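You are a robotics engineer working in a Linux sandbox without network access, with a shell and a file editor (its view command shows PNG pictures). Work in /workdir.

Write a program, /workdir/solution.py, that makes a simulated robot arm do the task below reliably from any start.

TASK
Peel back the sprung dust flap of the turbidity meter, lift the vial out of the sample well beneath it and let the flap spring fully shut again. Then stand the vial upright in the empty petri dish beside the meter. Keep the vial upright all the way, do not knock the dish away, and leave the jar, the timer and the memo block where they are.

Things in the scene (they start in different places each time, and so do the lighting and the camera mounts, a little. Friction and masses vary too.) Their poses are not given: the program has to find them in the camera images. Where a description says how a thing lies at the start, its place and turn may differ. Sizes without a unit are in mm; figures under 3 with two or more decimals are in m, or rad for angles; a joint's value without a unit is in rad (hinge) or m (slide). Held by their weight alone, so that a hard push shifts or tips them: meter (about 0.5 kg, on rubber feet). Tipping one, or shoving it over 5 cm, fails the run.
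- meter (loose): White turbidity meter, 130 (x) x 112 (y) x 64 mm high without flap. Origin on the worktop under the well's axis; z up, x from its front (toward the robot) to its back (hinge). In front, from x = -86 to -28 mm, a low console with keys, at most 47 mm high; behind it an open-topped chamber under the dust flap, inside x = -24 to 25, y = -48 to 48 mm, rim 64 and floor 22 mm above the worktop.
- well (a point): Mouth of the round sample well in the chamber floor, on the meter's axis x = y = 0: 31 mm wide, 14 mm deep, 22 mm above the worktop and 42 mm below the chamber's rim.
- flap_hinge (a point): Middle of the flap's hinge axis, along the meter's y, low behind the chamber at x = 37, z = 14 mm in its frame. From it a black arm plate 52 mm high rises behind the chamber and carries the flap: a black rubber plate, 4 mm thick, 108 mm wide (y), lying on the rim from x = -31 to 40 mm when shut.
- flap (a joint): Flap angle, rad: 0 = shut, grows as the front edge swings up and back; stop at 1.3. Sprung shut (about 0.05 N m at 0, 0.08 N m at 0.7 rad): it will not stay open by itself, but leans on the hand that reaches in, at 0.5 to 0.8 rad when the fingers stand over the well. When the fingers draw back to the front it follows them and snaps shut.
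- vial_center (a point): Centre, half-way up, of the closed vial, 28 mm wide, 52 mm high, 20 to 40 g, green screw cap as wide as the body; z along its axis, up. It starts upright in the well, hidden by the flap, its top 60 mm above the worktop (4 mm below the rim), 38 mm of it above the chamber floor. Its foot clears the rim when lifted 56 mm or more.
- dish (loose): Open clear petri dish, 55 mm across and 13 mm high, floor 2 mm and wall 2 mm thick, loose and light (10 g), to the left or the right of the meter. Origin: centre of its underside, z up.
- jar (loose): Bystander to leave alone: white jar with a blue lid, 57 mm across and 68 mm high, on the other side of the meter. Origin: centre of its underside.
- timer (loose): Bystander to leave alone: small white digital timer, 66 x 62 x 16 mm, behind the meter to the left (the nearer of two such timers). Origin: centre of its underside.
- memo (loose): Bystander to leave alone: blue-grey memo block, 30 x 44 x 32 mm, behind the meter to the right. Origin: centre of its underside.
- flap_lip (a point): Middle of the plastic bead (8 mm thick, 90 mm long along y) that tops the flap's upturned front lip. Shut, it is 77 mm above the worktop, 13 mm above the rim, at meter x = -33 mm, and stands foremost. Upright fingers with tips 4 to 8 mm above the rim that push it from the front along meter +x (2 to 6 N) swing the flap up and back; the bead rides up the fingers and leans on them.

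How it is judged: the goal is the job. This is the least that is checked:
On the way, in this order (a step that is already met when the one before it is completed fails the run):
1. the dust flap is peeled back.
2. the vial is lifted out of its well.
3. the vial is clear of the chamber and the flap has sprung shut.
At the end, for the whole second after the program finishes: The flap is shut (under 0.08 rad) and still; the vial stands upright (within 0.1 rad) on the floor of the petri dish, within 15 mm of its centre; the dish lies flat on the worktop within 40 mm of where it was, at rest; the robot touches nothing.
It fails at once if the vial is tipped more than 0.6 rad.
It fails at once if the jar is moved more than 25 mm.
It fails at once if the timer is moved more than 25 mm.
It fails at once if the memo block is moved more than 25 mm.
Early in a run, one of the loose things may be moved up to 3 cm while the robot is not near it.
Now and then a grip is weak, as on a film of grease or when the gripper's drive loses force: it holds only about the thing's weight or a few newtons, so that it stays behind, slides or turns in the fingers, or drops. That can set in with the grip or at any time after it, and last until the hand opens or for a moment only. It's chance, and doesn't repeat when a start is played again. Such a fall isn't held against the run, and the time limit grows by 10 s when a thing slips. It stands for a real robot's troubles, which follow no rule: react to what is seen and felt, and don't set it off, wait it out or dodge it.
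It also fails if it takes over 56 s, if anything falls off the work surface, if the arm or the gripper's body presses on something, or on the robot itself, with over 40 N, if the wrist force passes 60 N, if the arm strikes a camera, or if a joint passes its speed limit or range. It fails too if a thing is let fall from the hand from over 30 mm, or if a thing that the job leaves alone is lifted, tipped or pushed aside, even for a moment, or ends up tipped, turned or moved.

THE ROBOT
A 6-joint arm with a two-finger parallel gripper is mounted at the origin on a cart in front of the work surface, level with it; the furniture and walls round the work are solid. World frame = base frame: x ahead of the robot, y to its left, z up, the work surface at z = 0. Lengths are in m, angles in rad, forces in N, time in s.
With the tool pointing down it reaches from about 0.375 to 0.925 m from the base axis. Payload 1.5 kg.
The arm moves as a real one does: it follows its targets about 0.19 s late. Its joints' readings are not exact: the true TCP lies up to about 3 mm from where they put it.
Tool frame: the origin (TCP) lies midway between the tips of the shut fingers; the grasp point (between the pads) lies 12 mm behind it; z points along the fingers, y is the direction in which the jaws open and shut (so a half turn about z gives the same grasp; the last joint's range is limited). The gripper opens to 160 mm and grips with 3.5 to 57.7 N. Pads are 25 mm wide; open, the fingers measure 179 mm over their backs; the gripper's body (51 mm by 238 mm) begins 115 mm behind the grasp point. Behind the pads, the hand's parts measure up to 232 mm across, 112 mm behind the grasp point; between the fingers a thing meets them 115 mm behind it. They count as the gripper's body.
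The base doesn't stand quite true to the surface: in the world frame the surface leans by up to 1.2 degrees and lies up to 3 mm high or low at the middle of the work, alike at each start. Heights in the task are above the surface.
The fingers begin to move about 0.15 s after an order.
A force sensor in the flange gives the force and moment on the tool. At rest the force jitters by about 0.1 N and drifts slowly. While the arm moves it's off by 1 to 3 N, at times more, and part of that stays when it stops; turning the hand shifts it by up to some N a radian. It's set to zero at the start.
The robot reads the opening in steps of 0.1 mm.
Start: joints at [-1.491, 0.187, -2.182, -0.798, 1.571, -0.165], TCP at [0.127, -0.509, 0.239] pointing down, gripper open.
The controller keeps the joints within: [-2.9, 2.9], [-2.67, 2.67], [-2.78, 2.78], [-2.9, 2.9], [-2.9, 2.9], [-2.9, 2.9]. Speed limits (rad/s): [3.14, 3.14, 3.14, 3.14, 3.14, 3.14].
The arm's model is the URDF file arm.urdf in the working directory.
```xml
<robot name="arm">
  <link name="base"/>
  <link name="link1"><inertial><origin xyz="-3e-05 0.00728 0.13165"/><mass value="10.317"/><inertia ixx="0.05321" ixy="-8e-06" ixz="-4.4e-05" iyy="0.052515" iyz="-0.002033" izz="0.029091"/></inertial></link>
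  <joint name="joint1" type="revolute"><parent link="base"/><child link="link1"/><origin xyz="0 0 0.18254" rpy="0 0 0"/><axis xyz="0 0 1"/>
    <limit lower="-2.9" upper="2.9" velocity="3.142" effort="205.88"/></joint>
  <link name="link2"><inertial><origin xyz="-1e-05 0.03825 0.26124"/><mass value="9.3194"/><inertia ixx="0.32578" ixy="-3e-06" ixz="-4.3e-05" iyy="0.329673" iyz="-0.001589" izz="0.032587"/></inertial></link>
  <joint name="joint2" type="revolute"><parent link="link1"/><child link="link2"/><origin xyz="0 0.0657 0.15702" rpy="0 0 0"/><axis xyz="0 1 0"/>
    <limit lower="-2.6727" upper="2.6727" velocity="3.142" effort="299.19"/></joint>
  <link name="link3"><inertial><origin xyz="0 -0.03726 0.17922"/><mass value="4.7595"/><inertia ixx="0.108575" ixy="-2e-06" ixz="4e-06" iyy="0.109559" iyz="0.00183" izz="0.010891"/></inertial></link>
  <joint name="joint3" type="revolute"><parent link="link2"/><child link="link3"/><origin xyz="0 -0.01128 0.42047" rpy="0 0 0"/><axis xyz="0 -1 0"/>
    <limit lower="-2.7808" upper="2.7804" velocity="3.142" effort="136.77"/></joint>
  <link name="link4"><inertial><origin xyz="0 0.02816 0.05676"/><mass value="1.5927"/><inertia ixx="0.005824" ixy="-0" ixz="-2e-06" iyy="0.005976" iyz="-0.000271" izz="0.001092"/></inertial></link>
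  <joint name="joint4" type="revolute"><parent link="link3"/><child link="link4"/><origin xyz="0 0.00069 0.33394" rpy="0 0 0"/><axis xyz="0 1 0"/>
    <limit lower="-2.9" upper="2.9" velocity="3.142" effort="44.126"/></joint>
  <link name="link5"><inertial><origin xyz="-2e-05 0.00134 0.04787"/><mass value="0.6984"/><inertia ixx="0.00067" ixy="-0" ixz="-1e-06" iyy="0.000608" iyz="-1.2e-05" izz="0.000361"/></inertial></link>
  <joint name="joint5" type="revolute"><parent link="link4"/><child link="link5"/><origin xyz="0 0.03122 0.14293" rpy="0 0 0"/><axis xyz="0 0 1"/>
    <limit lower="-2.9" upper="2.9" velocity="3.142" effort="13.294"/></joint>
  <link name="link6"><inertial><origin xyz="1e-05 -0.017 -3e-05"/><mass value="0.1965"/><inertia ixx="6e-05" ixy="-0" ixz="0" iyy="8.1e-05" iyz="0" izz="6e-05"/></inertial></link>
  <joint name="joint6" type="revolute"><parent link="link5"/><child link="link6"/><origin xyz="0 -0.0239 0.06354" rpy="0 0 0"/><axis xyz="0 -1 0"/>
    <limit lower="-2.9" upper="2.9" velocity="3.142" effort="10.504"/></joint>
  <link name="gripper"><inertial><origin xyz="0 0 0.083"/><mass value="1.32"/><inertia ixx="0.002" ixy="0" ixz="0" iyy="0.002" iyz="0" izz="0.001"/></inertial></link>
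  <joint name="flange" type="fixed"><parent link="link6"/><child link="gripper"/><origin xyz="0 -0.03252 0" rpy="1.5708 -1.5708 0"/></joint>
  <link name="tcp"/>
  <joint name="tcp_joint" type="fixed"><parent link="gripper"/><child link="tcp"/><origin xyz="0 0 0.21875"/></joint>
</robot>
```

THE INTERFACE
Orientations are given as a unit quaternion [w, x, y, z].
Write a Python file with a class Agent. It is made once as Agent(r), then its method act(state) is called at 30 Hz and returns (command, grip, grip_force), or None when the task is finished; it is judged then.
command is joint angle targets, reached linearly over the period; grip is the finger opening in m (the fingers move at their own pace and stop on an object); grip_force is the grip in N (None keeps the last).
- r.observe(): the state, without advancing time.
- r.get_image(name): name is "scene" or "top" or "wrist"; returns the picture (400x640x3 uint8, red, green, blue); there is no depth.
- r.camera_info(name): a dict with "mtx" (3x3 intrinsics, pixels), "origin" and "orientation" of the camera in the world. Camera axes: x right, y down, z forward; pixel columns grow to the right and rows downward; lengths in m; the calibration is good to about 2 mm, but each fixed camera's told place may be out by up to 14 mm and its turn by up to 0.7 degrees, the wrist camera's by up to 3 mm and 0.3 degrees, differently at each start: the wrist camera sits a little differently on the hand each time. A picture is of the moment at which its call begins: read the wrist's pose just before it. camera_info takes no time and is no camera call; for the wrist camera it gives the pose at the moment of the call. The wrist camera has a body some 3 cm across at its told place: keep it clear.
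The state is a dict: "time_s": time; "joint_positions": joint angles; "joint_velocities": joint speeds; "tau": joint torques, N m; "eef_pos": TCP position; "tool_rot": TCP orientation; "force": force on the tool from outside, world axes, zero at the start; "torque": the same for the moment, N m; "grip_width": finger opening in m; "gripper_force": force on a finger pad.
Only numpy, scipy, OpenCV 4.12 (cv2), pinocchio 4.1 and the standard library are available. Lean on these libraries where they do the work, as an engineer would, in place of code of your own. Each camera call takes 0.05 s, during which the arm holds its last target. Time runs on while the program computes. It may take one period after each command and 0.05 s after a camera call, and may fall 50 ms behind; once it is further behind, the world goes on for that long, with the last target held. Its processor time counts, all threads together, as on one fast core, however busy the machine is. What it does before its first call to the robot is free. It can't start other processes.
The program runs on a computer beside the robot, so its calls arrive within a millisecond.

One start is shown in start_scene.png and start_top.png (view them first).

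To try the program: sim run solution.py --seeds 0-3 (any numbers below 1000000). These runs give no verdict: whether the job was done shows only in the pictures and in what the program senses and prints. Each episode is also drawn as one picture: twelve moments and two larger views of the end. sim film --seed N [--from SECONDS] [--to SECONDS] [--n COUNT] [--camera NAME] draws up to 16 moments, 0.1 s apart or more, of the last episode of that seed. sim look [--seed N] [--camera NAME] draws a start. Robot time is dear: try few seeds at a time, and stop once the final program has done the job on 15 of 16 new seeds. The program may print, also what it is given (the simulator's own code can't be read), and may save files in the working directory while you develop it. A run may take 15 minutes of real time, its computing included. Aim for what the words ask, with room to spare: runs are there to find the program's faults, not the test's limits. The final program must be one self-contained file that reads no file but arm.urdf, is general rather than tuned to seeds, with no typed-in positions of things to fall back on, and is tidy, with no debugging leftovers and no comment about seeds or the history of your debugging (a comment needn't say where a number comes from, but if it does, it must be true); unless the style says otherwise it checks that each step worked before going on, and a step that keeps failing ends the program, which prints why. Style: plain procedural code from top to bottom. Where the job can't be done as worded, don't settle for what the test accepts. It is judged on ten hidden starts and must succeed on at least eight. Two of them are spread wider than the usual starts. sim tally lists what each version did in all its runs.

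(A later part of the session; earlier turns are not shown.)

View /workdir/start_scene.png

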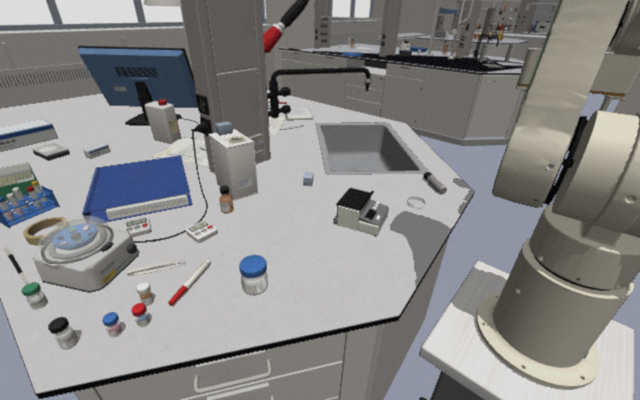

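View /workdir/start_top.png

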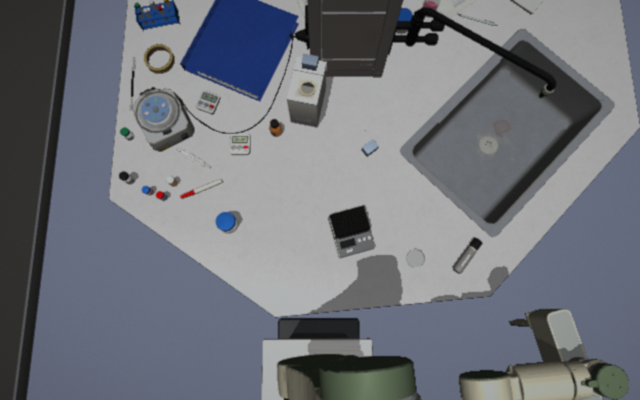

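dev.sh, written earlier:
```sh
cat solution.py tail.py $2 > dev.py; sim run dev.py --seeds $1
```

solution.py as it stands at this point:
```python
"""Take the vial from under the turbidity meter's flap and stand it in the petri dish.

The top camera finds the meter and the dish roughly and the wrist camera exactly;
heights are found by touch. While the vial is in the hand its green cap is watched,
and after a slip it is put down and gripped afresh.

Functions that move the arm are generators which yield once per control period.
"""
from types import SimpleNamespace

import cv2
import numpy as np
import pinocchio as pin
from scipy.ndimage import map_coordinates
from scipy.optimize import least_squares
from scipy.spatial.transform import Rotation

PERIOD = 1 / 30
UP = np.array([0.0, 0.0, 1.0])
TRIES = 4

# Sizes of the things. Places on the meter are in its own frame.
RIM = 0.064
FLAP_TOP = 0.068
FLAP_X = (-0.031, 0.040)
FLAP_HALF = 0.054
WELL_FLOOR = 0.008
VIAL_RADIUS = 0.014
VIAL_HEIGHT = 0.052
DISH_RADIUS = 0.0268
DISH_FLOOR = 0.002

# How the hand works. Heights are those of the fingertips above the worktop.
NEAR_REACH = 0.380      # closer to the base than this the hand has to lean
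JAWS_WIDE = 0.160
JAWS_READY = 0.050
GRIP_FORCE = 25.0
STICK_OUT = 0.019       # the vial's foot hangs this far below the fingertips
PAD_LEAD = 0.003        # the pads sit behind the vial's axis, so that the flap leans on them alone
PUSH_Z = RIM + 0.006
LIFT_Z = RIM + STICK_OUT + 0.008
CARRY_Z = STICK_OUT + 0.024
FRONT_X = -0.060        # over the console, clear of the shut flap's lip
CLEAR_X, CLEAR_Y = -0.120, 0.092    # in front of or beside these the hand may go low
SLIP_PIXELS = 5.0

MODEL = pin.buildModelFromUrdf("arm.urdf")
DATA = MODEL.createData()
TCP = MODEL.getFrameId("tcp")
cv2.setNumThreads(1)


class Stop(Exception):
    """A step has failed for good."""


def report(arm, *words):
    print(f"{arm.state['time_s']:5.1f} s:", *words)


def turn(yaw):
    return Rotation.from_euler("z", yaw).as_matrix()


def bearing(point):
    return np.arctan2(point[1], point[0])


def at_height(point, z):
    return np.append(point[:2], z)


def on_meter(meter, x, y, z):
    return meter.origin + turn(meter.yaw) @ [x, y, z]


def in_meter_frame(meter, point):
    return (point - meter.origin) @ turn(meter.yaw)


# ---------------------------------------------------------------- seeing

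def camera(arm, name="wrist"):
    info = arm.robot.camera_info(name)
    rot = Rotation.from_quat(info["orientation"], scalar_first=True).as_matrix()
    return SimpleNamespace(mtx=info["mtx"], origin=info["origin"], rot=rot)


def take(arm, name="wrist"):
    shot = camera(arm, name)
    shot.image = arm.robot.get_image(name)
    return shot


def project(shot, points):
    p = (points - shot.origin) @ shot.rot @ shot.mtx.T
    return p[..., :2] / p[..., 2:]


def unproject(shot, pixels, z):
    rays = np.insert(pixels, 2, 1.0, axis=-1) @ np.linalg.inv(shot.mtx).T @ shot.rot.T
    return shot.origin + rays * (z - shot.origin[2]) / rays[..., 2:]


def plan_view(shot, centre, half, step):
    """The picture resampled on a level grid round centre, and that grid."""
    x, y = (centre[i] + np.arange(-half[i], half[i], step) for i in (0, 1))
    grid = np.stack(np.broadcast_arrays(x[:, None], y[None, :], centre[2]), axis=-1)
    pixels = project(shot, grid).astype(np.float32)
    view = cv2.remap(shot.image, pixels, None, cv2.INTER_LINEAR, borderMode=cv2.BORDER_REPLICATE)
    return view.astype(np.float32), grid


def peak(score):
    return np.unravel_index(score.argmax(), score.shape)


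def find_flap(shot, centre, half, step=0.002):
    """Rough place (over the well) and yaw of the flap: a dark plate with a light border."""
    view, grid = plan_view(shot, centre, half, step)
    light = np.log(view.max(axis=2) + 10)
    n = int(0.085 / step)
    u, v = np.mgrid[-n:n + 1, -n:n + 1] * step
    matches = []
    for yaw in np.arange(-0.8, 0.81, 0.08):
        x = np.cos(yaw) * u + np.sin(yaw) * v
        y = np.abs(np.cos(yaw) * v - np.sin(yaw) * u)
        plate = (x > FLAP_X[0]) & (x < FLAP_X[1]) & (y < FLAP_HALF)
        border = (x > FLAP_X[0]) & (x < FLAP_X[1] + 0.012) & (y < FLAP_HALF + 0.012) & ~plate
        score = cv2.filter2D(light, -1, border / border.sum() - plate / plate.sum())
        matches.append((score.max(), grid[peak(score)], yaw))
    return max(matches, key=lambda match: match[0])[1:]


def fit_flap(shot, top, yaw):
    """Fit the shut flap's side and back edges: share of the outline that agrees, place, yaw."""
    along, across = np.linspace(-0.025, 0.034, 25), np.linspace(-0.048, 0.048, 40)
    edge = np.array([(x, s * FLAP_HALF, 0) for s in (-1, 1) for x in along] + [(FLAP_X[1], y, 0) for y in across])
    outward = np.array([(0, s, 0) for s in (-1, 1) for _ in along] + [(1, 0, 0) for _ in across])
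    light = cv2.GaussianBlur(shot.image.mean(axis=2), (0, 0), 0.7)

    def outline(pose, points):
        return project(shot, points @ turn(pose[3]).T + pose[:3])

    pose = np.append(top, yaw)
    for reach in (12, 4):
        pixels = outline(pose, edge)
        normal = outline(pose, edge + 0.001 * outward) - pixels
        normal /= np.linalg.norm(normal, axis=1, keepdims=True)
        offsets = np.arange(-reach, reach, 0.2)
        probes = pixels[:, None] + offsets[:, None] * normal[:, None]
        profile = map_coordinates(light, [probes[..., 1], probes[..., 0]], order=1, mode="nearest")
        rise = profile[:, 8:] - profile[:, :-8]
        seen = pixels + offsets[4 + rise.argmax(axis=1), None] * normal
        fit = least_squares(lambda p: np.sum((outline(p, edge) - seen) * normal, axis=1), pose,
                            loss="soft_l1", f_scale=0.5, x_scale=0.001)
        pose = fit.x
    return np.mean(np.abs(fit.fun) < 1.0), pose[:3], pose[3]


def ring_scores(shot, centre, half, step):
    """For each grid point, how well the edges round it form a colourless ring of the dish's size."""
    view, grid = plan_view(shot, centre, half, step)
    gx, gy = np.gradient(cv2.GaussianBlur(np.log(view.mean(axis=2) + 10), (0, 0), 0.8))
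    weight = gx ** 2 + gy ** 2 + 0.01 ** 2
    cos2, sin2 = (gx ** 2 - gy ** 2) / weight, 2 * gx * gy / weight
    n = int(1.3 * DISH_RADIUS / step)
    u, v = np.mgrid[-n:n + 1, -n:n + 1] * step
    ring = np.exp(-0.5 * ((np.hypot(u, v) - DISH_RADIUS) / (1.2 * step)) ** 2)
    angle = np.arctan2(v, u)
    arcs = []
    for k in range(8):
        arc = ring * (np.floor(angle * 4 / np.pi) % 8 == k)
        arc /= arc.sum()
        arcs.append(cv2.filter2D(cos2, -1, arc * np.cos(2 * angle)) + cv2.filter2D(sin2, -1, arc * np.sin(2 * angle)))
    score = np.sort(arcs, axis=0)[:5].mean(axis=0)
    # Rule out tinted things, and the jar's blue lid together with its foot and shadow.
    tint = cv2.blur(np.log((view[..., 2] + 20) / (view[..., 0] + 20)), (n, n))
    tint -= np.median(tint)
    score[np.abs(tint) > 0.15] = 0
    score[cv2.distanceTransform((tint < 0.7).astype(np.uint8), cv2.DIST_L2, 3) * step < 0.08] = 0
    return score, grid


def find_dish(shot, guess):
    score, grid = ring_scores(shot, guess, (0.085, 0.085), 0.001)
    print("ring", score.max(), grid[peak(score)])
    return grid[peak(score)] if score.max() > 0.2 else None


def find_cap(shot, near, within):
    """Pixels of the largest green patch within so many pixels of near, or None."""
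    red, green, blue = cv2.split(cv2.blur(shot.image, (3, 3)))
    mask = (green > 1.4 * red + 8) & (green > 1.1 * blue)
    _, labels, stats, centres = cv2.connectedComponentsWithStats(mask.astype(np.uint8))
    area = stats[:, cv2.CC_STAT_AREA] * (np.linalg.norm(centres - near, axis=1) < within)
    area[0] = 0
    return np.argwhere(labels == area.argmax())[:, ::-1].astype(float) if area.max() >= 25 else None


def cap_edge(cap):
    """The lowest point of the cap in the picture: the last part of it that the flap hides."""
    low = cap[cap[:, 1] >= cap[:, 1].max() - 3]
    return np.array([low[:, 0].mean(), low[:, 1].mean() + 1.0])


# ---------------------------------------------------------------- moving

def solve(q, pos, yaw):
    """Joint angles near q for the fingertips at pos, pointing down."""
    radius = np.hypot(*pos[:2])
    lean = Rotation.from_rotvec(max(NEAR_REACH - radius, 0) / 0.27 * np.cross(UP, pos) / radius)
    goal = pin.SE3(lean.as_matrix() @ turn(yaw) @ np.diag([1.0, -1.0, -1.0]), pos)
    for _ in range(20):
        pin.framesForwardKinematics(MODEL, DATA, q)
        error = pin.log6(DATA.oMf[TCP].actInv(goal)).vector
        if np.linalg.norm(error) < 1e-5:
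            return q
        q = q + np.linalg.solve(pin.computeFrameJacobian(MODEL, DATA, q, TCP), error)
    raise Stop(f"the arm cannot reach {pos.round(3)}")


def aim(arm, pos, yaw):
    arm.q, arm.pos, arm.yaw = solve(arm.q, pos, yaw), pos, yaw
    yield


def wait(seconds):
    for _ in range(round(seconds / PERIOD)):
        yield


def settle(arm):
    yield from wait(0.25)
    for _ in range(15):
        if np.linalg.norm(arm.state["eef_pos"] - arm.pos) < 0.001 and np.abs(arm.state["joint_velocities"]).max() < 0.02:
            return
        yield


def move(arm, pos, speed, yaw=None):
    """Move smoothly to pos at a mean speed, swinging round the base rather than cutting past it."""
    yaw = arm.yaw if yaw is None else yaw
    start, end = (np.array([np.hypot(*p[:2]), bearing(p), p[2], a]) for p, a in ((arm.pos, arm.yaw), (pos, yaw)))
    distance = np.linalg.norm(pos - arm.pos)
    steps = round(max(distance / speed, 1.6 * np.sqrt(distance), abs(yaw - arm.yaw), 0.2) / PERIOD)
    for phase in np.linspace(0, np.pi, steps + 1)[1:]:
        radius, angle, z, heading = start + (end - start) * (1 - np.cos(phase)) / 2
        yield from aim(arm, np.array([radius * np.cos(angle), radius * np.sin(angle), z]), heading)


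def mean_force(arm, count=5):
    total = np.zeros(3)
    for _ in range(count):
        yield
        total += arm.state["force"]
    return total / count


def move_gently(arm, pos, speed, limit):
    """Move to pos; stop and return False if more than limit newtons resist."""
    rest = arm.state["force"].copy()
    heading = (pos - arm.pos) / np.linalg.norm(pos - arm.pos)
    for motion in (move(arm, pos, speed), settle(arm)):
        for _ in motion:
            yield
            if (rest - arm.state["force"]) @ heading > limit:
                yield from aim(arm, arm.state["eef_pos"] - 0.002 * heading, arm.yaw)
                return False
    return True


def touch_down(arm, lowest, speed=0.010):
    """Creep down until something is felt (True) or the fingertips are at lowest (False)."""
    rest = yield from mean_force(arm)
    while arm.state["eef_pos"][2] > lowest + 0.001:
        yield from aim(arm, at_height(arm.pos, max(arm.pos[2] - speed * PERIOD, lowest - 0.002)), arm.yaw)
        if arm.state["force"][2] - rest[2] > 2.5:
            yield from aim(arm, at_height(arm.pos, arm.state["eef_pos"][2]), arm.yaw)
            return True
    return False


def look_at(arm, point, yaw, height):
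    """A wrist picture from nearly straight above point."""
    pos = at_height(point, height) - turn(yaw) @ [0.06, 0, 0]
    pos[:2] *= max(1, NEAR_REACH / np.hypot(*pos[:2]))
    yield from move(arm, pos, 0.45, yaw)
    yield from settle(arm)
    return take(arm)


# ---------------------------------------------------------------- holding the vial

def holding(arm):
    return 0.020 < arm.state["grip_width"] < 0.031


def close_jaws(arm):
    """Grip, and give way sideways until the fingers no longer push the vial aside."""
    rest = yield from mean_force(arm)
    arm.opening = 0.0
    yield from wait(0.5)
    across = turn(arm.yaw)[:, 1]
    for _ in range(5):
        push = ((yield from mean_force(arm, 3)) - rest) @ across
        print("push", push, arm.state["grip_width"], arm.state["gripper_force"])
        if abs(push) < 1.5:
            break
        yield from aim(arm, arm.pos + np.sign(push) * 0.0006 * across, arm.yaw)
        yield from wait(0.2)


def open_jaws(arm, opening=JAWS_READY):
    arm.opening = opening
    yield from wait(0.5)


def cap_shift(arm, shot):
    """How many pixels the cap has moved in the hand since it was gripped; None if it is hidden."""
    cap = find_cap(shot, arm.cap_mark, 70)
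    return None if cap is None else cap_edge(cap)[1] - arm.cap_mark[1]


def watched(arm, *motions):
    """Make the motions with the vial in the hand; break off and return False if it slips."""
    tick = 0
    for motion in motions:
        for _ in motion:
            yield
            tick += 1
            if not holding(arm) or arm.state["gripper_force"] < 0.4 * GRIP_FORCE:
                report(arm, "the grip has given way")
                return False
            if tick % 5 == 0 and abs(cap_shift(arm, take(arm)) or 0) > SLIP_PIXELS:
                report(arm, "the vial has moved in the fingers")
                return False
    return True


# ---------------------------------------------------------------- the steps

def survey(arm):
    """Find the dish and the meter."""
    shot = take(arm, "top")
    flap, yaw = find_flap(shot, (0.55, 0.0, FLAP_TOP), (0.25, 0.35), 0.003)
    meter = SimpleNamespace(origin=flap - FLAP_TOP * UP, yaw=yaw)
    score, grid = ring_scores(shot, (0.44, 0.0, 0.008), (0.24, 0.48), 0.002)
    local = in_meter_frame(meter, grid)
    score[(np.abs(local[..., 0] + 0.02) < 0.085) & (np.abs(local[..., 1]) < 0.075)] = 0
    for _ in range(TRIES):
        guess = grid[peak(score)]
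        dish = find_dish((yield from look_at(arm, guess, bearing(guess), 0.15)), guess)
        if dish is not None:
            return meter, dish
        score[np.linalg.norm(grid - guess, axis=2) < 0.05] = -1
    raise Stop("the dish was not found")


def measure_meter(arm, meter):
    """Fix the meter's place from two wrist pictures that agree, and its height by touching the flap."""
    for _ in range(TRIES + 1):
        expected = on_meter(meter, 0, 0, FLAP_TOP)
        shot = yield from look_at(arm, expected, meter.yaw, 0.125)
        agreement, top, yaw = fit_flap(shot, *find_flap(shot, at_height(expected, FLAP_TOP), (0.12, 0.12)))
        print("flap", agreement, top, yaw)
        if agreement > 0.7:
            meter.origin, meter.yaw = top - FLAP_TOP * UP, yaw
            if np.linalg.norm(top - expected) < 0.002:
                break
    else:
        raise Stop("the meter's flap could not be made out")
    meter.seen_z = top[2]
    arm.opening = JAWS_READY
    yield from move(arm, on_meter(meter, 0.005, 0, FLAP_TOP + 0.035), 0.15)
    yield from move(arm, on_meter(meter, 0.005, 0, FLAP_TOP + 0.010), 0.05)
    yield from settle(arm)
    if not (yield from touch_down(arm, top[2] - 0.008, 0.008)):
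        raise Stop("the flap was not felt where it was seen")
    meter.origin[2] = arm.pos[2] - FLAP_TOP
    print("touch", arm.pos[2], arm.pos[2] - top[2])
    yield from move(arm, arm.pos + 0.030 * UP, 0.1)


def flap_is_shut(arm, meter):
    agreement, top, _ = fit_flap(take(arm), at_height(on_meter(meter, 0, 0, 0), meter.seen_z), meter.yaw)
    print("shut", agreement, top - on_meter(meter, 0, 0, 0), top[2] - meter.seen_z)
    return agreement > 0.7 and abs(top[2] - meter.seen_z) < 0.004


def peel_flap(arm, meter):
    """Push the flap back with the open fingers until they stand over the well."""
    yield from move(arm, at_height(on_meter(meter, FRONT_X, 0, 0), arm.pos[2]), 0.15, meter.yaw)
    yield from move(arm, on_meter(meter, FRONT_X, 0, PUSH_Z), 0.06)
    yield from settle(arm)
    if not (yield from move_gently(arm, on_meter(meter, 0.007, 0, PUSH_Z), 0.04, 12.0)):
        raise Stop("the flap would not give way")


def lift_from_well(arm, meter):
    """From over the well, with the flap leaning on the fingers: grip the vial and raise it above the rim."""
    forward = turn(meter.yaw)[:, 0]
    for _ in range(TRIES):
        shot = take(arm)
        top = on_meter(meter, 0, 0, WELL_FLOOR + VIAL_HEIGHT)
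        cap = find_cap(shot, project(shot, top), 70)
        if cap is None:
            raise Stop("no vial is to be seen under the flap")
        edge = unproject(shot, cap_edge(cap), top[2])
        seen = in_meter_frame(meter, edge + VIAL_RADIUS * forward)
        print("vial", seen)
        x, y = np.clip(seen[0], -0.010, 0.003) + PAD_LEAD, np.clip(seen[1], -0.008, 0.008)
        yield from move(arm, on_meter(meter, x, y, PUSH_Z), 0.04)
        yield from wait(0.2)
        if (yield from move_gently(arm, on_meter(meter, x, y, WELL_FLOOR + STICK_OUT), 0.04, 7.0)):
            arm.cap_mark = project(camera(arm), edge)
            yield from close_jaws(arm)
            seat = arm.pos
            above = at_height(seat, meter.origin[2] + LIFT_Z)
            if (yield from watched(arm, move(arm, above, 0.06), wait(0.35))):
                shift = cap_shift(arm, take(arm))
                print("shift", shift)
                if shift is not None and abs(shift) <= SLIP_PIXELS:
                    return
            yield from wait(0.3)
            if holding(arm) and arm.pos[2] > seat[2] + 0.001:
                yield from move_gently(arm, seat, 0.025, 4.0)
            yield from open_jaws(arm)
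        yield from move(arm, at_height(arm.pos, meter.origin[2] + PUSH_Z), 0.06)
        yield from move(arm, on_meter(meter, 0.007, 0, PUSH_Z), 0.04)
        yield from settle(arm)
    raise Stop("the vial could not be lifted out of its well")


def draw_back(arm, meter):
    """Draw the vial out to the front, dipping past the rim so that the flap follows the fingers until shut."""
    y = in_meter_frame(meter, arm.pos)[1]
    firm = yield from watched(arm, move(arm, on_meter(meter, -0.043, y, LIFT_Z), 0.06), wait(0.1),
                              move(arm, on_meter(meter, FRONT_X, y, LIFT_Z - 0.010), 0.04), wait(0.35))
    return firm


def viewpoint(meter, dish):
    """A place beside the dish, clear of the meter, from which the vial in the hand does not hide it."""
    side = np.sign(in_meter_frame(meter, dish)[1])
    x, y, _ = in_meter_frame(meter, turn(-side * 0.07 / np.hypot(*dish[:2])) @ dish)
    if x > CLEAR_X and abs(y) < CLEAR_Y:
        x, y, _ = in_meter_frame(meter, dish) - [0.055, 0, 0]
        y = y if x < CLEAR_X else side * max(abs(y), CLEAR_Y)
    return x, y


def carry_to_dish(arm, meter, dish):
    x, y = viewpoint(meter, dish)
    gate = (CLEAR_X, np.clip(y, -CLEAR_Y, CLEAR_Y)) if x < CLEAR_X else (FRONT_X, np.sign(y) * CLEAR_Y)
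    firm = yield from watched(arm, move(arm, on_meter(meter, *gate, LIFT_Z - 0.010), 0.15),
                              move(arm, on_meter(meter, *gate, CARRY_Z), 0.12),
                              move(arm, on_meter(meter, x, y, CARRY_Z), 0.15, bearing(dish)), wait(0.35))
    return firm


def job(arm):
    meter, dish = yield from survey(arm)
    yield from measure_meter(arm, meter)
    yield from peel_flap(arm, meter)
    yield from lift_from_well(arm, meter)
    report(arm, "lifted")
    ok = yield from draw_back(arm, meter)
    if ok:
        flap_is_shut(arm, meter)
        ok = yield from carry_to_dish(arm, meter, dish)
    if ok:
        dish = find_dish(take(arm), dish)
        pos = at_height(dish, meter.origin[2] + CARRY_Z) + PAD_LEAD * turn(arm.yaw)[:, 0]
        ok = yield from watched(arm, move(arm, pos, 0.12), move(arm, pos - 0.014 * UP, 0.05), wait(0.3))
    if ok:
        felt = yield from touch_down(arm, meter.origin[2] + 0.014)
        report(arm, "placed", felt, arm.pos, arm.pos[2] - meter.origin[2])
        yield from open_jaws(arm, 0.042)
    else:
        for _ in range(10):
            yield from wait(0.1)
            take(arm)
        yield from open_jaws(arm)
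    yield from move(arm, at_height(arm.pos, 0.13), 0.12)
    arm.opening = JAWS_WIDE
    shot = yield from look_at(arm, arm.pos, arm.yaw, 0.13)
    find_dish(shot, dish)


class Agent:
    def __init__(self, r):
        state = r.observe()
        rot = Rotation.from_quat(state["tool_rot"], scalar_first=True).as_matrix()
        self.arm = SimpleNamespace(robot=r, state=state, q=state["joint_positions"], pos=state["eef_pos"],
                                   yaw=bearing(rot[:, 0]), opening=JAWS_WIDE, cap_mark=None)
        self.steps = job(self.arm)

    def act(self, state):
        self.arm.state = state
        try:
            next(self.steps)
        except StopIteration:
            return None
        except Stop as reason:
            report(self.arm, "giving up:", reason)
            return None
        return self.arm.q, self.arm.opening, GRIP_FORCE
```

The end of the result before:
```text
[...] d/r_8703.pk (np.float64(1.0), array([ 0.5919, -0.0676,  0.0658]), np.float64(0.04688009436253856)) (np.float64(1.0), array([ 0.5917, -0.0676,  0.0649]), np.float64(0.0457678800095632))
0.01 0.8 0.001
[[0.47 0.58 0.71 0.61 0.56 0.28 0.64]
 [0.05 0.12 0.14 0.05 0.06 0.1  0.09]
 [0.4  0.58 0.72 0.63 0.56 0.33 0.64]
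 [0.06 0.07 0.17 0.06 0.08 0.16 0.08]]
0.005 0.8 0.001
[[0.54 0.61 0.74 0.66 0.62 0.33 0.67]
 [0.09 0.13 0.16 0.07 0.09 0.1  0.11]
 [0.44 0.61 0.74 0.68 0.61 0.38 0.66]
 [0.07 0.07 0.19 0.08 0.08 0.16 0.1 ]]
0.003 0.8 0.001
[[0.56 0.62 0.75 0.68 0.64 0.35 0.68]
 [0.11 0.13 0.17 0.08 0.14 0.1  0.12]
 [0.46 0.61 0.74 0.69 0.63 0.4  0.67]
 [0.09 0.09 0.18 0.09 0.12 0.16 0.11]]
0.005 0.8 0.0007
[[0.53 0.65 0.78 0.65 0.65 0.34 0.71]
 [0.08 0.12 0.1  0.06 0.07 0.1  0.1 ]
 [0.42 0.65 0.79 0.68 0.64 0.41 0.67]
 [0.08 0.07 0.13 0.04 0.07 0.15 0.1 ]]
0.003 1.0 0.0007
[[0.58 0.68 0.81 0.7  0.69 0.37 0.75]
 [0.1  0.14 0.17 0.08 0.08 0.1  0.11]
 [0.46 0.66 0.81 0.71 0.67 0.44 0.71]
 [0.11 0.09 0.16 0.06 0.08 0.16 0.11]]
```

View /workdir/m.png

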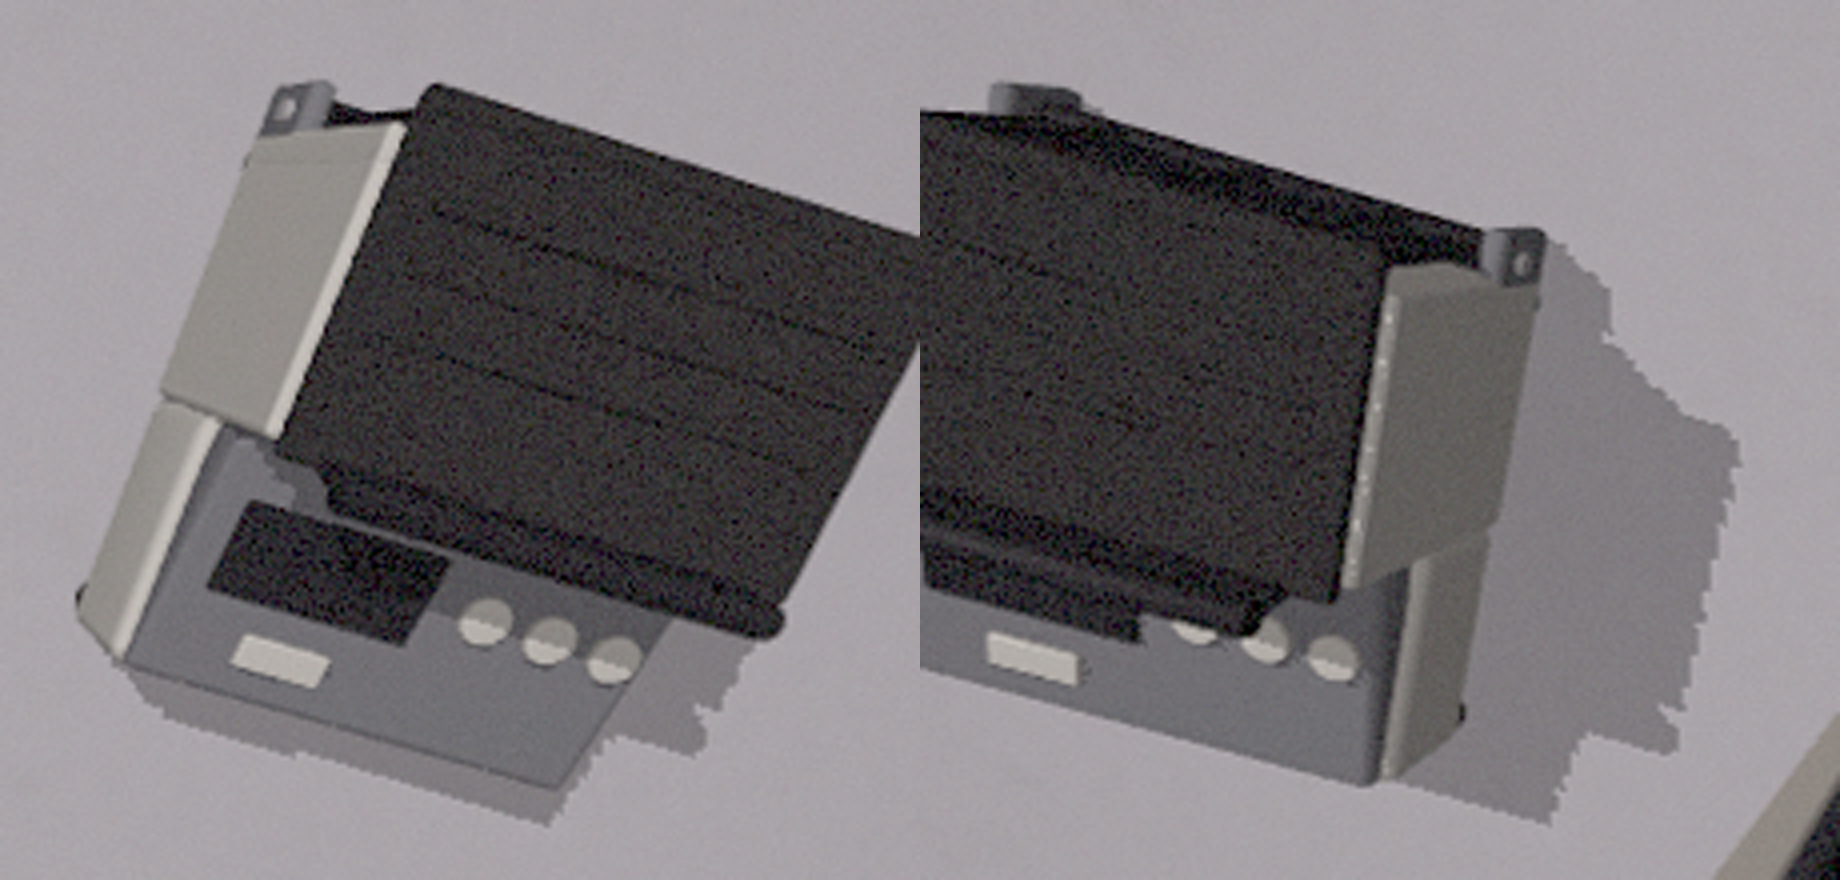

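```bash
cd /workdir; cat > t7.py <<'E'
import pickle,cv2,numpy as np
from solution import turn
o=pickle.load(open('d/p1_436_-8.pk','rb'))
P=[o[k]['K']@np.c_[o[k]['R'].T,-o[k]['R'].T@o[k]['o']] for k in('w2','w3')]
for a,b in [((280,662),(1033,657)),((613,660),(1333,657)),((555,788),(1370,785)),((405,645),(1140,642))]:
    X=cv2.triangulatePoints(*P,np.array(a)/4-.375+[410,60],(np.array(b)-[920,0])/4-.375+[0,60]).ravel()
    print((((X[:3]/X[3])-[.4536,-.0102,-0.004])@turn(-.2865)*1e3).round(1))
E
python3 t7.py
```

```text
[-75.3  21.6  38.4]
[-53.8 -44.6  43.9]
[-86.5 -52.5  34.5]
[-63.8  -2.   40.6]
```

```bash
cd /workdir; python3 - <<'E'
s=open('solution.py').read()
def sub(a,b):
    global s
    assert s.count(a)==1,a
    s=s.replace(a,b)
def between(a,b,new):
    global s
    i=s.index(a); j=s.index(b,i); s=s[:i]+new+s[j:]
between("JAWS_WIDE =","MODEL =",'''JAWS_WIDE = 0.160
JAWS_READY = 0.046
GRIP_FORCE = 25.0
STICK_OUT = 0.019       # the vial's foot hangs this far below the fingertips
PAD_LEAD = 0.003        # the pads sit behind the vial's axis, so that the flap leans on them alone
LOOK_Z = 0.125
PUSH_Z = RIM + 0.006
LIFT_Z = RIM + STICK_OUT + 0.008
FRONT_Z = CONSOLE_TOP + STICK_OUT + 0.008
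CARRY_Z = DISH_HEIGHT + STICK_OUT + 0.011
PEEK_X = 0.007          # from here the cap shows under the peeled flap
PAST_RIM_X = -0.043     # the vial is past the chamber's front wall
FRONT_X = -0.060        # over the console, clear of the shut flap's lip
CLEAR_X, CLEAR_Y = -0.120, 0.097    # in front of or beside these the hand may go low
SLIP_PIXELS = 5.0
SLIDE_PER_PIXEL = 0.0012

''')
sub("WELL_FLOOR = 0.008\n","CONSOLE_TOP = 0.047\nWELL_FLOOR = 0.008\n")
sub("DISH_RADIUS = 0.0268\n","DISH_RADIUS = 0.0268    # to the middle of its wall\nDISH_HEIGHT = 0.013\n")
sub("DISH_RADIUS = 0.0268 ","DISH_RADIUS = 0.0265 ")
sub("light = cv2.GaussianBlur(shot.image.mean(axis=2), (0, 0), 0.7)","light = np.log(cv2.GaussianBlur(shot.image.mean(axis=2), (0, 0), 0.7) + 30)")
between("def ring_scores","def find_cap",'''def ring_scores(view, step, faint):
    """For each point of a plan view, how well the edges round it form a ring of the dish's size.

    Edges steeper than faint count alike, and the weaker arcs decide, so half rings score little.
    """
    gx, gy = np.gradient(cv2.GaussianBlur(np.log(view.mean(axis=2) + 10), (0, 0), 0.8))
    weight = gx ** 2 + gy ** 2 + faint ** 2
    cos2, sin2 = (gx ** 2 - gy ** 2) / weight, 2 * gx * gy / weight
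    n = int(1.3 * DISH_RADIUS / step)
    u, v = np.mgrid[-n:n + 1, -n:n + 1] * step
    ring = np.exp(-0.5 * ((np.hypot(u, v) - DISH_RADIUS) / (1.2 * step)) ** 2)
    angle = np.arctan2(v, u)
    arcs = []
    for k in range(8):
        arc = ring * (np.floor(angle * 4 / np.pi) % 8 == k)
        arc /= arc.sum()
        arcs.append(cv2.filter2D(cos2, -1, arc * np.cos(2 * angle)) + cv2.filter2D(sin2, -1, arc * np.sin(2 * angle)))
    return np.sort(arcs, axis=0)[:5].mean(axis=0)


def dish_candidates(shot, meter):
    """The likeliest places for the dish in a top picture, best first."""
    step = 0.002
    view, grid = plan_view(shot, (0.44, 0.0, 0.6 * DISH_HEIGHT), (0.24, 0.48), step)
    score = ring_scores(view, step, 0.01)
    # Rule out tinted things, the jar's blue lid with its foot and shadow, and the meter.
    tint = cv2.blur(np.log((view[..., 2] + 20) / (view[..., 0] + 20)), (17, 17))
    tint -= np.median(tint)
    score[np.abs(tint) > 0.15] = -1
    score[cv2.distanceTransform((tint < 0.7).astype(np.uint8), cv2.DIST_L2, 3) * step < 0.08] = -1
    local = in_meter_frame(meter, grid)
    score[(np.abs(local[..., 0] + 0.02) < 0.085) & (np.abs(local[..., 1]) < 0.075)] = -1
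    places = []
    for _ in range(TRIES):
        places.append(grid[peak(score)])
        score[np.linalg.norm(grid - places[-1], axis=2) < 0.05] = -1
    return places


def find_dish(shot, guess):
    """The dish's centre near guess in a wrist picture, or None."""
    step = 0.001
    view, grid = plan_view(shot, guess, (0.085, 0.085), step)
    score = ring_scores(view, step, 0.004)
    return grid[peak(score)] if score.max() > 0.22 else None


''')
between("def move_gently","def look_at",'''def creep(arm, pos, speed, limit):
    """Move straight to pos at a steady speed; stop and return True if more than limit newtons resist."""
    rest = yield from mean_force(arm, 3)
    distance = np.linalg.norm(pos - arm.pos)
    heading = (pos - arm.pos) / max(distance, 1e-9)
    path = list(np.linspace(arm.pos, pos, int(distance / speed / PERIOD) + 2)[1:]) + [pos] * 9
    for point in path:
        yield from aim(arm, point, arm.yaw)
        if (rest - arm.state["force"]) @ heading > limit:
            yield from aim(arm, point + (arm.state["eef_pos"] - point) @ heading * heading, arm.yaw)
            return True
    return False


''')
sub('''def look_at(arm, point, yaw, height):''','''def look_at(arm, point, yaw):''')
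sub("at_height(point, height)","at_height(point, LOOK_Z)")
between("def holding","class Agent",'''def holding(arm):
    return 0.020 < arm.state["grip_width"] < 0.031


def close_jaws(arm):
    """Grip, and give way sideways until the fingers no longer push the vial aside."""
    rest = yield from mean_force(arm)
    arm.opening = 0.0
    yield from wait(0.5)
    across = turn(arm.yaw)[:, 1]
    for _ in range(3):
        push = ((yield from mean_force(arm, 3)) - rest) @ across
        if abs(push) < 1.5:
            break
        yield from aim(arm, arm.pos + np.sign(push) * 0.0012 * across, arm.yaw)
        yield from wait(0.3)


def open_jaws(arm):
    arm.opening = JAWS_READY
    yield from wait(0.5)


def cap_shift(arm):
    """How many pixels the cap has risen in the picture since it was gripped; None if it is hidden."""
    cap = find_cap(take(arm), arm.cap_mark, 80)
    return None if cap is None else arm.cap_mark[1] - cap_edge(cap)[1]


def slide(arm):
    """How far, at most, the vial has slid down the fingers."""
    return np.clip((cap_shift(arm) or 0) * SLIDE_PER_PIXEL, 0, VIAL_HEIGHT - STICK_OUT)


def watched(arm, *motions):
    """Make the motions with the vial in the hand; break off and return False if it slips."""
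    for tick, _ in enumerate(chain(*motions)):
        yield
        if not holding(arm) or arm.state["gripper_force"] < 0.4 * GRIP_FORCE:
            report(arm, "the grip has given way")
            return False
        if tick % 5 == 4 and abs(cap_shift(arm) or 0) > SLIP_PIXELS:
            report(arm, "the vial has moved in the fingers")
            return False
    return True


def lower_to_rest(arm, meter, slid=0.0):
    """Lower the vial until it stands; True if that is at the level of the worktop or the dish's floor."""
    standing = meter.origin[2] + STICK_OUT + DISH_FLOOR
    yield from move(arm, at_height(arm.pos, min(arm.pos[2], standing + slid + 0.014)), 0.1)
    yield from wait(0.25)
    yield from creep(arm, at_height(arm.pos, standing - 0.007), 0.012, 2.5)
    return arm.pos[2] < standing + slid + 0.007


# ---------------------------------------------------------------- the steps

def survey(arm):
    """Find the meter roughly, and the dish."""
    shot = take(arm, "top")
    flap, yaw = find_flap(shot, (0.55, 0.0, FLAP_TOP), (0.25, 0.35), 0.003)
    meter = SimpleNamespace(origin=flap - FLAP_TOP * UP, yaw=yaw, seen_z=None)
    for guess in dish_candidates(shot, meter):
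        dish = find_dish((yield from look_at(arm, guess, bearing(guess))), guess)
        if dish is not None:
            return meter, dish
    raise Stop("the dish was not found")


def measure_meter(arm, meter):
    """Fix the meter's place from two wrist pictures that agree, and its height by touching the flap."""
    for _ in range(TRIES + 1):
        expected = on_meter(meter, 0, 0, FLAP_TOP)
        shot = yield from look_at(arm, expected, meter.yaw)
        agreement, top, yaw = fit_flap(shot, *find_flap(shot, at_height(expected, FLAP_TOP), (0.12, 0.12)))
        if agreement > 0.7:
            meter.origin, meter.yaw, meter.seen_z = top - FLAP_TOP * UP, yaw, top[2]
            if np.linalg.norm(top - expected) < 0.002:
                break
    else:
        raise Stop("the meter's flap could not be made out")
    arm.opening = JAWS_READY
    yield from move(arm, on_meter(meter, 0.005, 0, FLAP_TOP + 0.040), 0.15, meter.yaw)
    yield from move(arm, on_meter(meter, 0.005, 0, FLAP_TOP + 0.012), 0.05)
    yield from settle(arm)
    if not (yield from creep(arm, on_meter(meter, 0.005, 0, FLAP_TOP - 0.007), 0.008, 2.5)):
        raise Stop("the flap was not felt where it was seen")
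    meter.origin[2] = arm.pos[2] - FLAP_TOP
    yield from move(arm, arm.pos + 0.032 * UP, 0.1)


def peel_flap(arm, meter):
    """Push the flap back with the open fingers until they stand over the well."""
    yield from move(arm, at_height(on_meter(meter, FRONT_X, 0, 0), arm.pos[2]), 0.15, meter.yaw)
    yield from move(arm, on_meter(meter, FRONT_X, 0, PUSH_Z), 0.06)
    yield from settle(arm)
    if (yield from creep(arm, on_meter(meter, PEEK_X, 0, PUSH_Z), 0.04, 12.0)):
        raise Stop("the flap would not give way")


def lift_from_well(arm, meter):
    """With the flap leaning on the fingers, grip the vial and raise it above the rim."""
    top = on_meter(meter, 0, 0, WELL_FLOOR + VIAL_HEIGHT)
    for _ in range(TRIES):
        yield from settle(arm)
        shot = take(arm)
        cap = find_cap(shot, project(shot, top), 80)
        if cap is None:
            raise Stop("no vial is to be seen under the flap")
        edge = unproject(shot, cap_edge(cap), top[2])
        x, y, _ = in_meter_frame(meter, edge) + [VIAL_RADIUS, 0, 0]
        # A vial in the well leans any way it likes: then the well's axis is the better guide.
        x, y = (0.0, 0.0) if np.hypot(x, y) < 0.004 else np.clip([x, y], -0.011, [0.003, 0.011])
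        yield from move(arm, on_meter(meter, x + PAD_LEAD, y, PUSH_Z), 0.04)
        if not (yield from creep(arm, on_meter(meter, x + PAD_LEAD, y, WELL_FLOOR + STICK_OUT), 0.03, 6.0)):
            arm.cap_mark = project(camera(arm), edge)
            yield from close_jaws(arm)
            seat = arm.pos
            if (yield from watched(arm, move(arm, at_height(seat, meter.origin[2] + LIFT_Z), 0.06), wait(0.3))):
                shift = cap_shift(arm)
                if shift is not None and abs(shift) <= SLIP_PIXELS:
                    return
                report(arm, "the vial has not come up with the hand")
            if holding(arm):
                yield from wait(0.25)
                yield from creep(arm, seat, 0.025, 4.0)
            yield from open_jaws(arm)
        yield from move(arm, at_height(arm.pos, meter.origin[2] + PUSH_Z), 0.06)
        yield from move(arm, on_meter(meter, PEEK_X, 0, PUSH_Z), 0.04)
    raise Stop("the vial could not be lifted out of its well")


def draw_back(arm, meter):
    """Draw the vial out to the front, dipping once past the rim so that the flap follows the fingers until shut."""
    y = in_meter_frame(meter, arm.pos)[1]
    if not (yield from watched(arm, move(arm, on_meter(meter, PAST_RIM_X, y, LIFT_Z), 0.06), wait(0.1),
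                               move(arm, on_meter(meter, FRONT_X, y, FRONT_Z), 0.05))):
        return False
    for _ in range(TRIES):
        if not (yield from watched(arm, wait(0.3))):
            return False
        agreement, top, _ = fit_flap(take(arm), at_height(meter.origin, meter.seen_z), meter.yaw)
        if agreement > 0.7 and abs(top[2] - meter.seen_z) < 0.003:
            return True
    raise Stop("the flap has not sprung shut")


def route(meter, dish):
    """Where the hand leaves the meter and goes low, and where it sees the dish past the vial, as meter x, y."""
    side = np.sign(in_meter_frame(meter, dish)[1])
    x, y, _ = in_meter_frame(meter, turn(-side * 0.07 / np.hypot(*dish[:2])) @ dish)
    if x > CLEAR_X and abs(y) < CLEAR_Y:
        x, y, _ = in_meter_frame(meter, dish) - [0.055, 0, 0]
        y = y if x < CLEAR_X else side * max(abs(y), CLEAR_Y)
    gate = (CLEAR_X, np.clip(y, -CLEAR_Y, CLEAR_Y)) if x < CLEAR_X else (FRONT_X, side * CLEAR_Y)
    return gate, (x, y)


def take_from_meter(arm, meter, dish):
    """Bring the vial out from under the flap and down beside the meter; False after a slip."""
    yield from peel_flap(arm, meter)
    yield from lift_from_well(arm, meter)
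    gate, _ = route(meter, dish)
    if (yield from draw_back(arm, meter)) and (
            yield from watched(arm, move(arm, on_meter(meter, *gate, FRONT_Z), 0.15))):
        return (yield from watched(arm, move(arm, on_meter(meter, *gate, CARRY_Z), 0.1)))
    # The meter has no level place for a slipping vial, so take it off first.
    x, y, _ = in_meter_frame(meter, arm.pos)
    if x > PAST_RIM_X:
        yield from move(arm, on_meter(meter, PAST_RIM_X, y, LIFT_Z + min(slide(arm), 0.015)), 0.1)
    if x > FRONT_X:
        yield from move(arm, on_meter(meter, FRONT_X, y, FRONT_Z + min(slide(arm), 0.015)), 0.1)
    if holding(arm):
        yield from move(arm, at_height(on_meter(meter, *gate, 0), arm.pos[2]), 0.15)
    return False


def take_from_worktop(arm, meter, vial):
    """Pick up the vial where it stands; False after a slip."""
    pos = vial + PAD_LEAD * turn(arm.yaw)[:, 0]
    yield from move(arm, at_height(pos, arm.pos[2]), 0.2)
    yield from move(arm, at_height(pos, meter.origin[2] + VIAL_HEIGHT + 0.010), 0.12)
    yield from wait(0.25)
    if (yield from creep(arm, at_height(pos, meter.origin[2] + STICK_OUT + 0.001), 0.03, 4.0)):
        return False
    yield from close_jaws(arm)
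    shot = take(arm)
    cap = find_cap(shot, project(shot, vial), 80)
    if cap is None:
        return False
    arm.cap_mark = cap_edge(cap)
    return (yield from watched(arm, move(arm, at_height(arm.pos, meter.origin[2] + CARRY_Z), 0.06)))


def over_dish(arm, dish, z):
    return at_height(dish, z) + PAD_LEAD * turn(arm.yaw)[:, 0]


def look_for_dish(arm, dish):
    """Correct dish in place if the wrist camera sees it."""
    seen = find_dish(take(arm), dish)
    if seen is not None:
        dish[:] = seen


def stand_in_dish(arm, meter, dish):
    """Carry the vial to the dish and lower it to the floor; False after a slip."""
    for _ in range(TRIES):
        viewpoint = on_meter(meter, *route(meter, dish)[1], CARRY_Z)
        if not (yield from watched(arm, move(arm, viewpoint, 0.15, bearing(dish)), wait(0.35))):
            return False
        look_for_dish(arm, dish)
        if not (yield from watched(arm, move(arm, over_dish(arm, dish, viewpoint[2]), 0.12), wait(0.1))):
            return False
        if (yield from lower_to_rest(arm, meter)):
            return True
        report(arm, "the vial has met something above the dish's floor")
        if not (yield from watched(arm, move(arm, at_height(arm.pos, viewpoint[2]), 0.05), wait(0.2))):
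            return False
    raise Stop("the vial does not reach the floor of the dish")


def put_down(arm, meter, dish):
    """Stand a slipping vial on the worktop, or in the dish if it would otherwise meet the rim."""
    look_for_dish(arm, dish)
    if np.linalg.norm((arm.pos - dish)[:2]) < DISH_RADIUS + VIAL_RADIUS + 0.008:
        yield from move(arm, at_height(arm.pos, max(arm.pos[2], meter.origin[2] + CARRY_Z + slide(arm))), 0.1)
        yield from move(arm, over_dish(arm, dish, arm.pos[2]), 0.12)
    yield from lower_to_rest(arm, meter, slide(arm))


def find_vial(arm, meter):
    """Rise and look for the vial: the centre of its top, or None if it is back in the chamber."""
    yield from move(arm, at_height(arm.pos, LOOK_Z), 0.15)
    vial = at_height(arm.pos, meter.origin[2] + VIAL_HEIGHT + DISH_FLOOR / 2)
    for _ in range(TRIES):
        expected = vial
        shot = yield from look_at(arm, expected, arm.yaw)
        cap = find_cap(shot, project(shot, expected), 220)
        if cap is not None:
            outline = unproject(shot, cv2.convexHull(cap.astype(np.float32))[:, 0], vial[2])
            centre, size, _ = cv2.minAreaRect(outline[:, :2].astype(np.float32))
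            vial = np.append(centre, vial[2])
        if np.linalg.norm(vial - expected) < 0.015:
            break
    x, y, _ = in_meter_frame(meter, vial)
    at_meter = -0.086 < x < FLAP_X[1] and abs(y) < FLAP_HALF
    if at_meter and (cap is None or x > FLAP_X[0]):
        return None
    if cap is None:
        raise Stop("the vial is lost from sight")
    if at_meter:
        raise Stop("the vial has fallen on the meter's console")
    if min(size) < 0.024:
        raise Stop("the vial has fallen over")
    return vial


def job(arm):
    meter, dish = yield from survey(arm)
    yield from measure_meter(arm, meter)
    vial = None
    for _ in range(TRIES):
        if vial is None:
            firm = yield from take_from_meter(arm, meter, dish)
        else:
            firm = yield from take_from_worktop(arm, meter, vial)
        if firm:
            firm = yield from stand_in_dish(arm, meter, dish)
        if not firm and holding(arm):
            yield from put_down(arm, meter, dish)
        yield from open_jaws(arm)
        vial = yield from find_vial(arm, meter)
        look_for_dish(arm, dish)
        if vial is not None and (off_centre := np.linalg.norm((vial - dish)[:2])) < 0.010:
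            report(arm, f"the vial stands in the dish, {off_centre * 1000:.0f} mm from its centre")
            return
    raise Stop("the vial could not be stood in the dish")


''')
sub("from types import","from itertools import chain\nfrom types import")
open('solution.py','w').write(s)
E
cat > inject.py <<'E'

# development only: imitate a failing grip by easing the jaws off the vial
_Logged = Agent
_flags = {}
def _mark(name):
    f = globals()[name]
    def g(arm, *a, **k):
        _flags.setdefault(name, arm.state["time_s"]); print("  >", name, round(arm.state["time_s"], 2))
        return (yield from f(arm, *a, **k))
    globals()[name] = g
for _n in ["close_jaws", "draw_back", "stand_in_dish", "put_down", "lower_to_rest", "find_vial", "take_from_worktop", "peel_flap"]: _mark(_n)
class Agent(_Logged):
    done = False; w = None
    def act(self, state):
        c = super().act(state)
        if c is None: return c
        if not hasattr(self, "plan"):
            self.plan = PLANS[int(open("cnt").read()) % len(PLANS)]; n = int(open("cnt").read()); open("cnt", "w").write(str(n + 1)); print("plan", self.plan)
        name, delay, dur = self.plan
        if name in _flags and not self.done and state["time_s"] > _flags[name] + delay:
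            if c[1] > 0.01 or state["time_s"] > _flags[name] + delay + dur: self.done = True
            else:
                if self.w is None: self.w = state["grip_width"] + 0.0028; print("inject", state["time_s"])
                return c[0], self.w, c[2]
        return c
E
(cat inject.py; echo 'PLANS=[("close_jaws",1.6,9),("draw_back",0.4,9),("draw_back",1.6,9),("stand_in_dish",0.4,9),("stand_in_dish",0.3,0.08)]') > inj.py; echo 0 > cnt
for s in 31 32 33 34 35; do sh dev.sh $s inj.py; done
```

```text
seed 31: ran (33.25 s, 0.15 s of it while the program computed)
  peaks (forces smoothed over 0.04 s; joint_speed as a share of its limit): {'wrist_N': 8.4, 'joint_speed': 0.49}
  printed:
    plan ('close_jaws', 1.6, 9)
      > peel_flap 7.35
      > close_jaws 13.07
    inject 14.7333
     14.9 s: the grip has given way
      > close_jaws 19.9
     21.3 s: the vial has moved in the fingers
      > close_jaws 26.0
      > draw_back 28.53
     31.9 s: giving up: the flap has not sprung shut
    saved 8819
seed 31 drawn, picture: /workdir/pics/film_13_31.png
1 run
seed 32: ran (25.33 s, 0.15 s of it while the program computed)
  peaks (forces smoothed over 0.04 s; joint_speed as a share of its limit): {'wrist_N': 10.86, 'joint_speed': 0.41}
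  printed:
    plan ('draw_back', 0.4, 9)
      > peel_flap 7.08
      > close_jaws 12.93
      > draw_back 15.47
    inject 15.9
     16.1 s: the grip has given way
      > put_down 17.28
      > lower_to_rest 17.28
      > find_vial 20.75
     24.0 s: giving up: the vial has fallen over
    saved 2202
seed 32 drawn, picture: /workdir/pics/film_14_32.png
1 run
seed 33: ran (31.16 s, 0.14 s of it while the program computed)
  peaks (forces smoothed over 0.04 s; joint_speed as a share of its limit): {'wrist_N': 8.89, 'joint_speed': 0.48}
  printed:
    plan ('draw_back', 1.6, 9)
      > peel_flap 7.67
      > close_jaws 13.39
     14.2 s: the grip has given way
      > close_jaws 18.71
      > draw_back 21.24
    inject 22.875
     23.1 s: the grip has given way
      > put_down 23.82
      > lower_to_rest 23.82
      > find_vial 27.26
     29.8 s: giving up: the vial has fallen over
    saved 3929
seed 33 drawn, picture: /workdir/pics/film_15_33.png
1 run
seed 34: ran (43.25 s, 0.22 s of it while the program computed)
  peaks (forces smoothed over 0.04 s; joint_speed as a share of its limit): {'wrist_N': 14.97, 'joint_speed': 0.36}
  printed:
    plan ('stand_in_dish', 0.4, 9)
      > peel_flap 6.89
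      > close_jaws 12.61
      > draw_back 15.14
      > stand_in_dish 18.46
    inject 18.925
     19.1 s: the grip has given way
      > put_down 19.14
      > lower_to_rest 19.14
      > find_vial 21.11
      > take_from_worktop 22.51
      > close_jaws 25.64
     26.9 s: the grip has given way
      > put_down 26.93
      > lower_to_rest 26.93
      > find_vial 29.73
      > take_from_worktop 31.19
      > close_jaws 34.33
      > stand_in_dish 35.64
      > lower_to_rest 37.88
      > find_vial 40.26
     41.8 s: the vial stands in the dish, 2 mm from its centre
    saved 4769
seed 34 drawn, picture: /workdir/pics/film_16_34.png
1 run
seed 35: ran (47.48 s, 0.24 s of it while the program computed)
  peaks (forces smoothed over 0.04 s; joint_speed as a share of its limit): {'wrist_N': 16.76, 'joint_speed': 0.32}
  printed:
    plan ('stand_in_dish', 0.3, 0.08)
      > peel_flap 6.6
      > close_jaws 12.32
     13.1 s: the grip has given way
      > close_jaws 17.63
      > draw_back 20.17
      > stand_in_dish 23.67
    inject 23.9833
     24.2 s: the grip has given way
      > put_down 24.17
      > lower_to_rest 24.17
      > find_vial 25.53
      > take_from_worktop 26.83
      > close_jaws 29.97
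      > stand_in_dish 31.28
     31.4 s: the grip has given way
      > put_down 31.45
      > lower_to_rest 31.45
      > find_vial 34.18
      > take_from_worktop 35.65
      > close_jaws 38.78
      > stand_in_dish 40.1
      > lower_to_rest 42.05
      > find_vial 44.47
     46.0 s: the vial stands in the dish, 3 mm from its centre
    saved 2664
seed 35 drawn, picture: /workdir/pics/film_17_35.png
1 run
```

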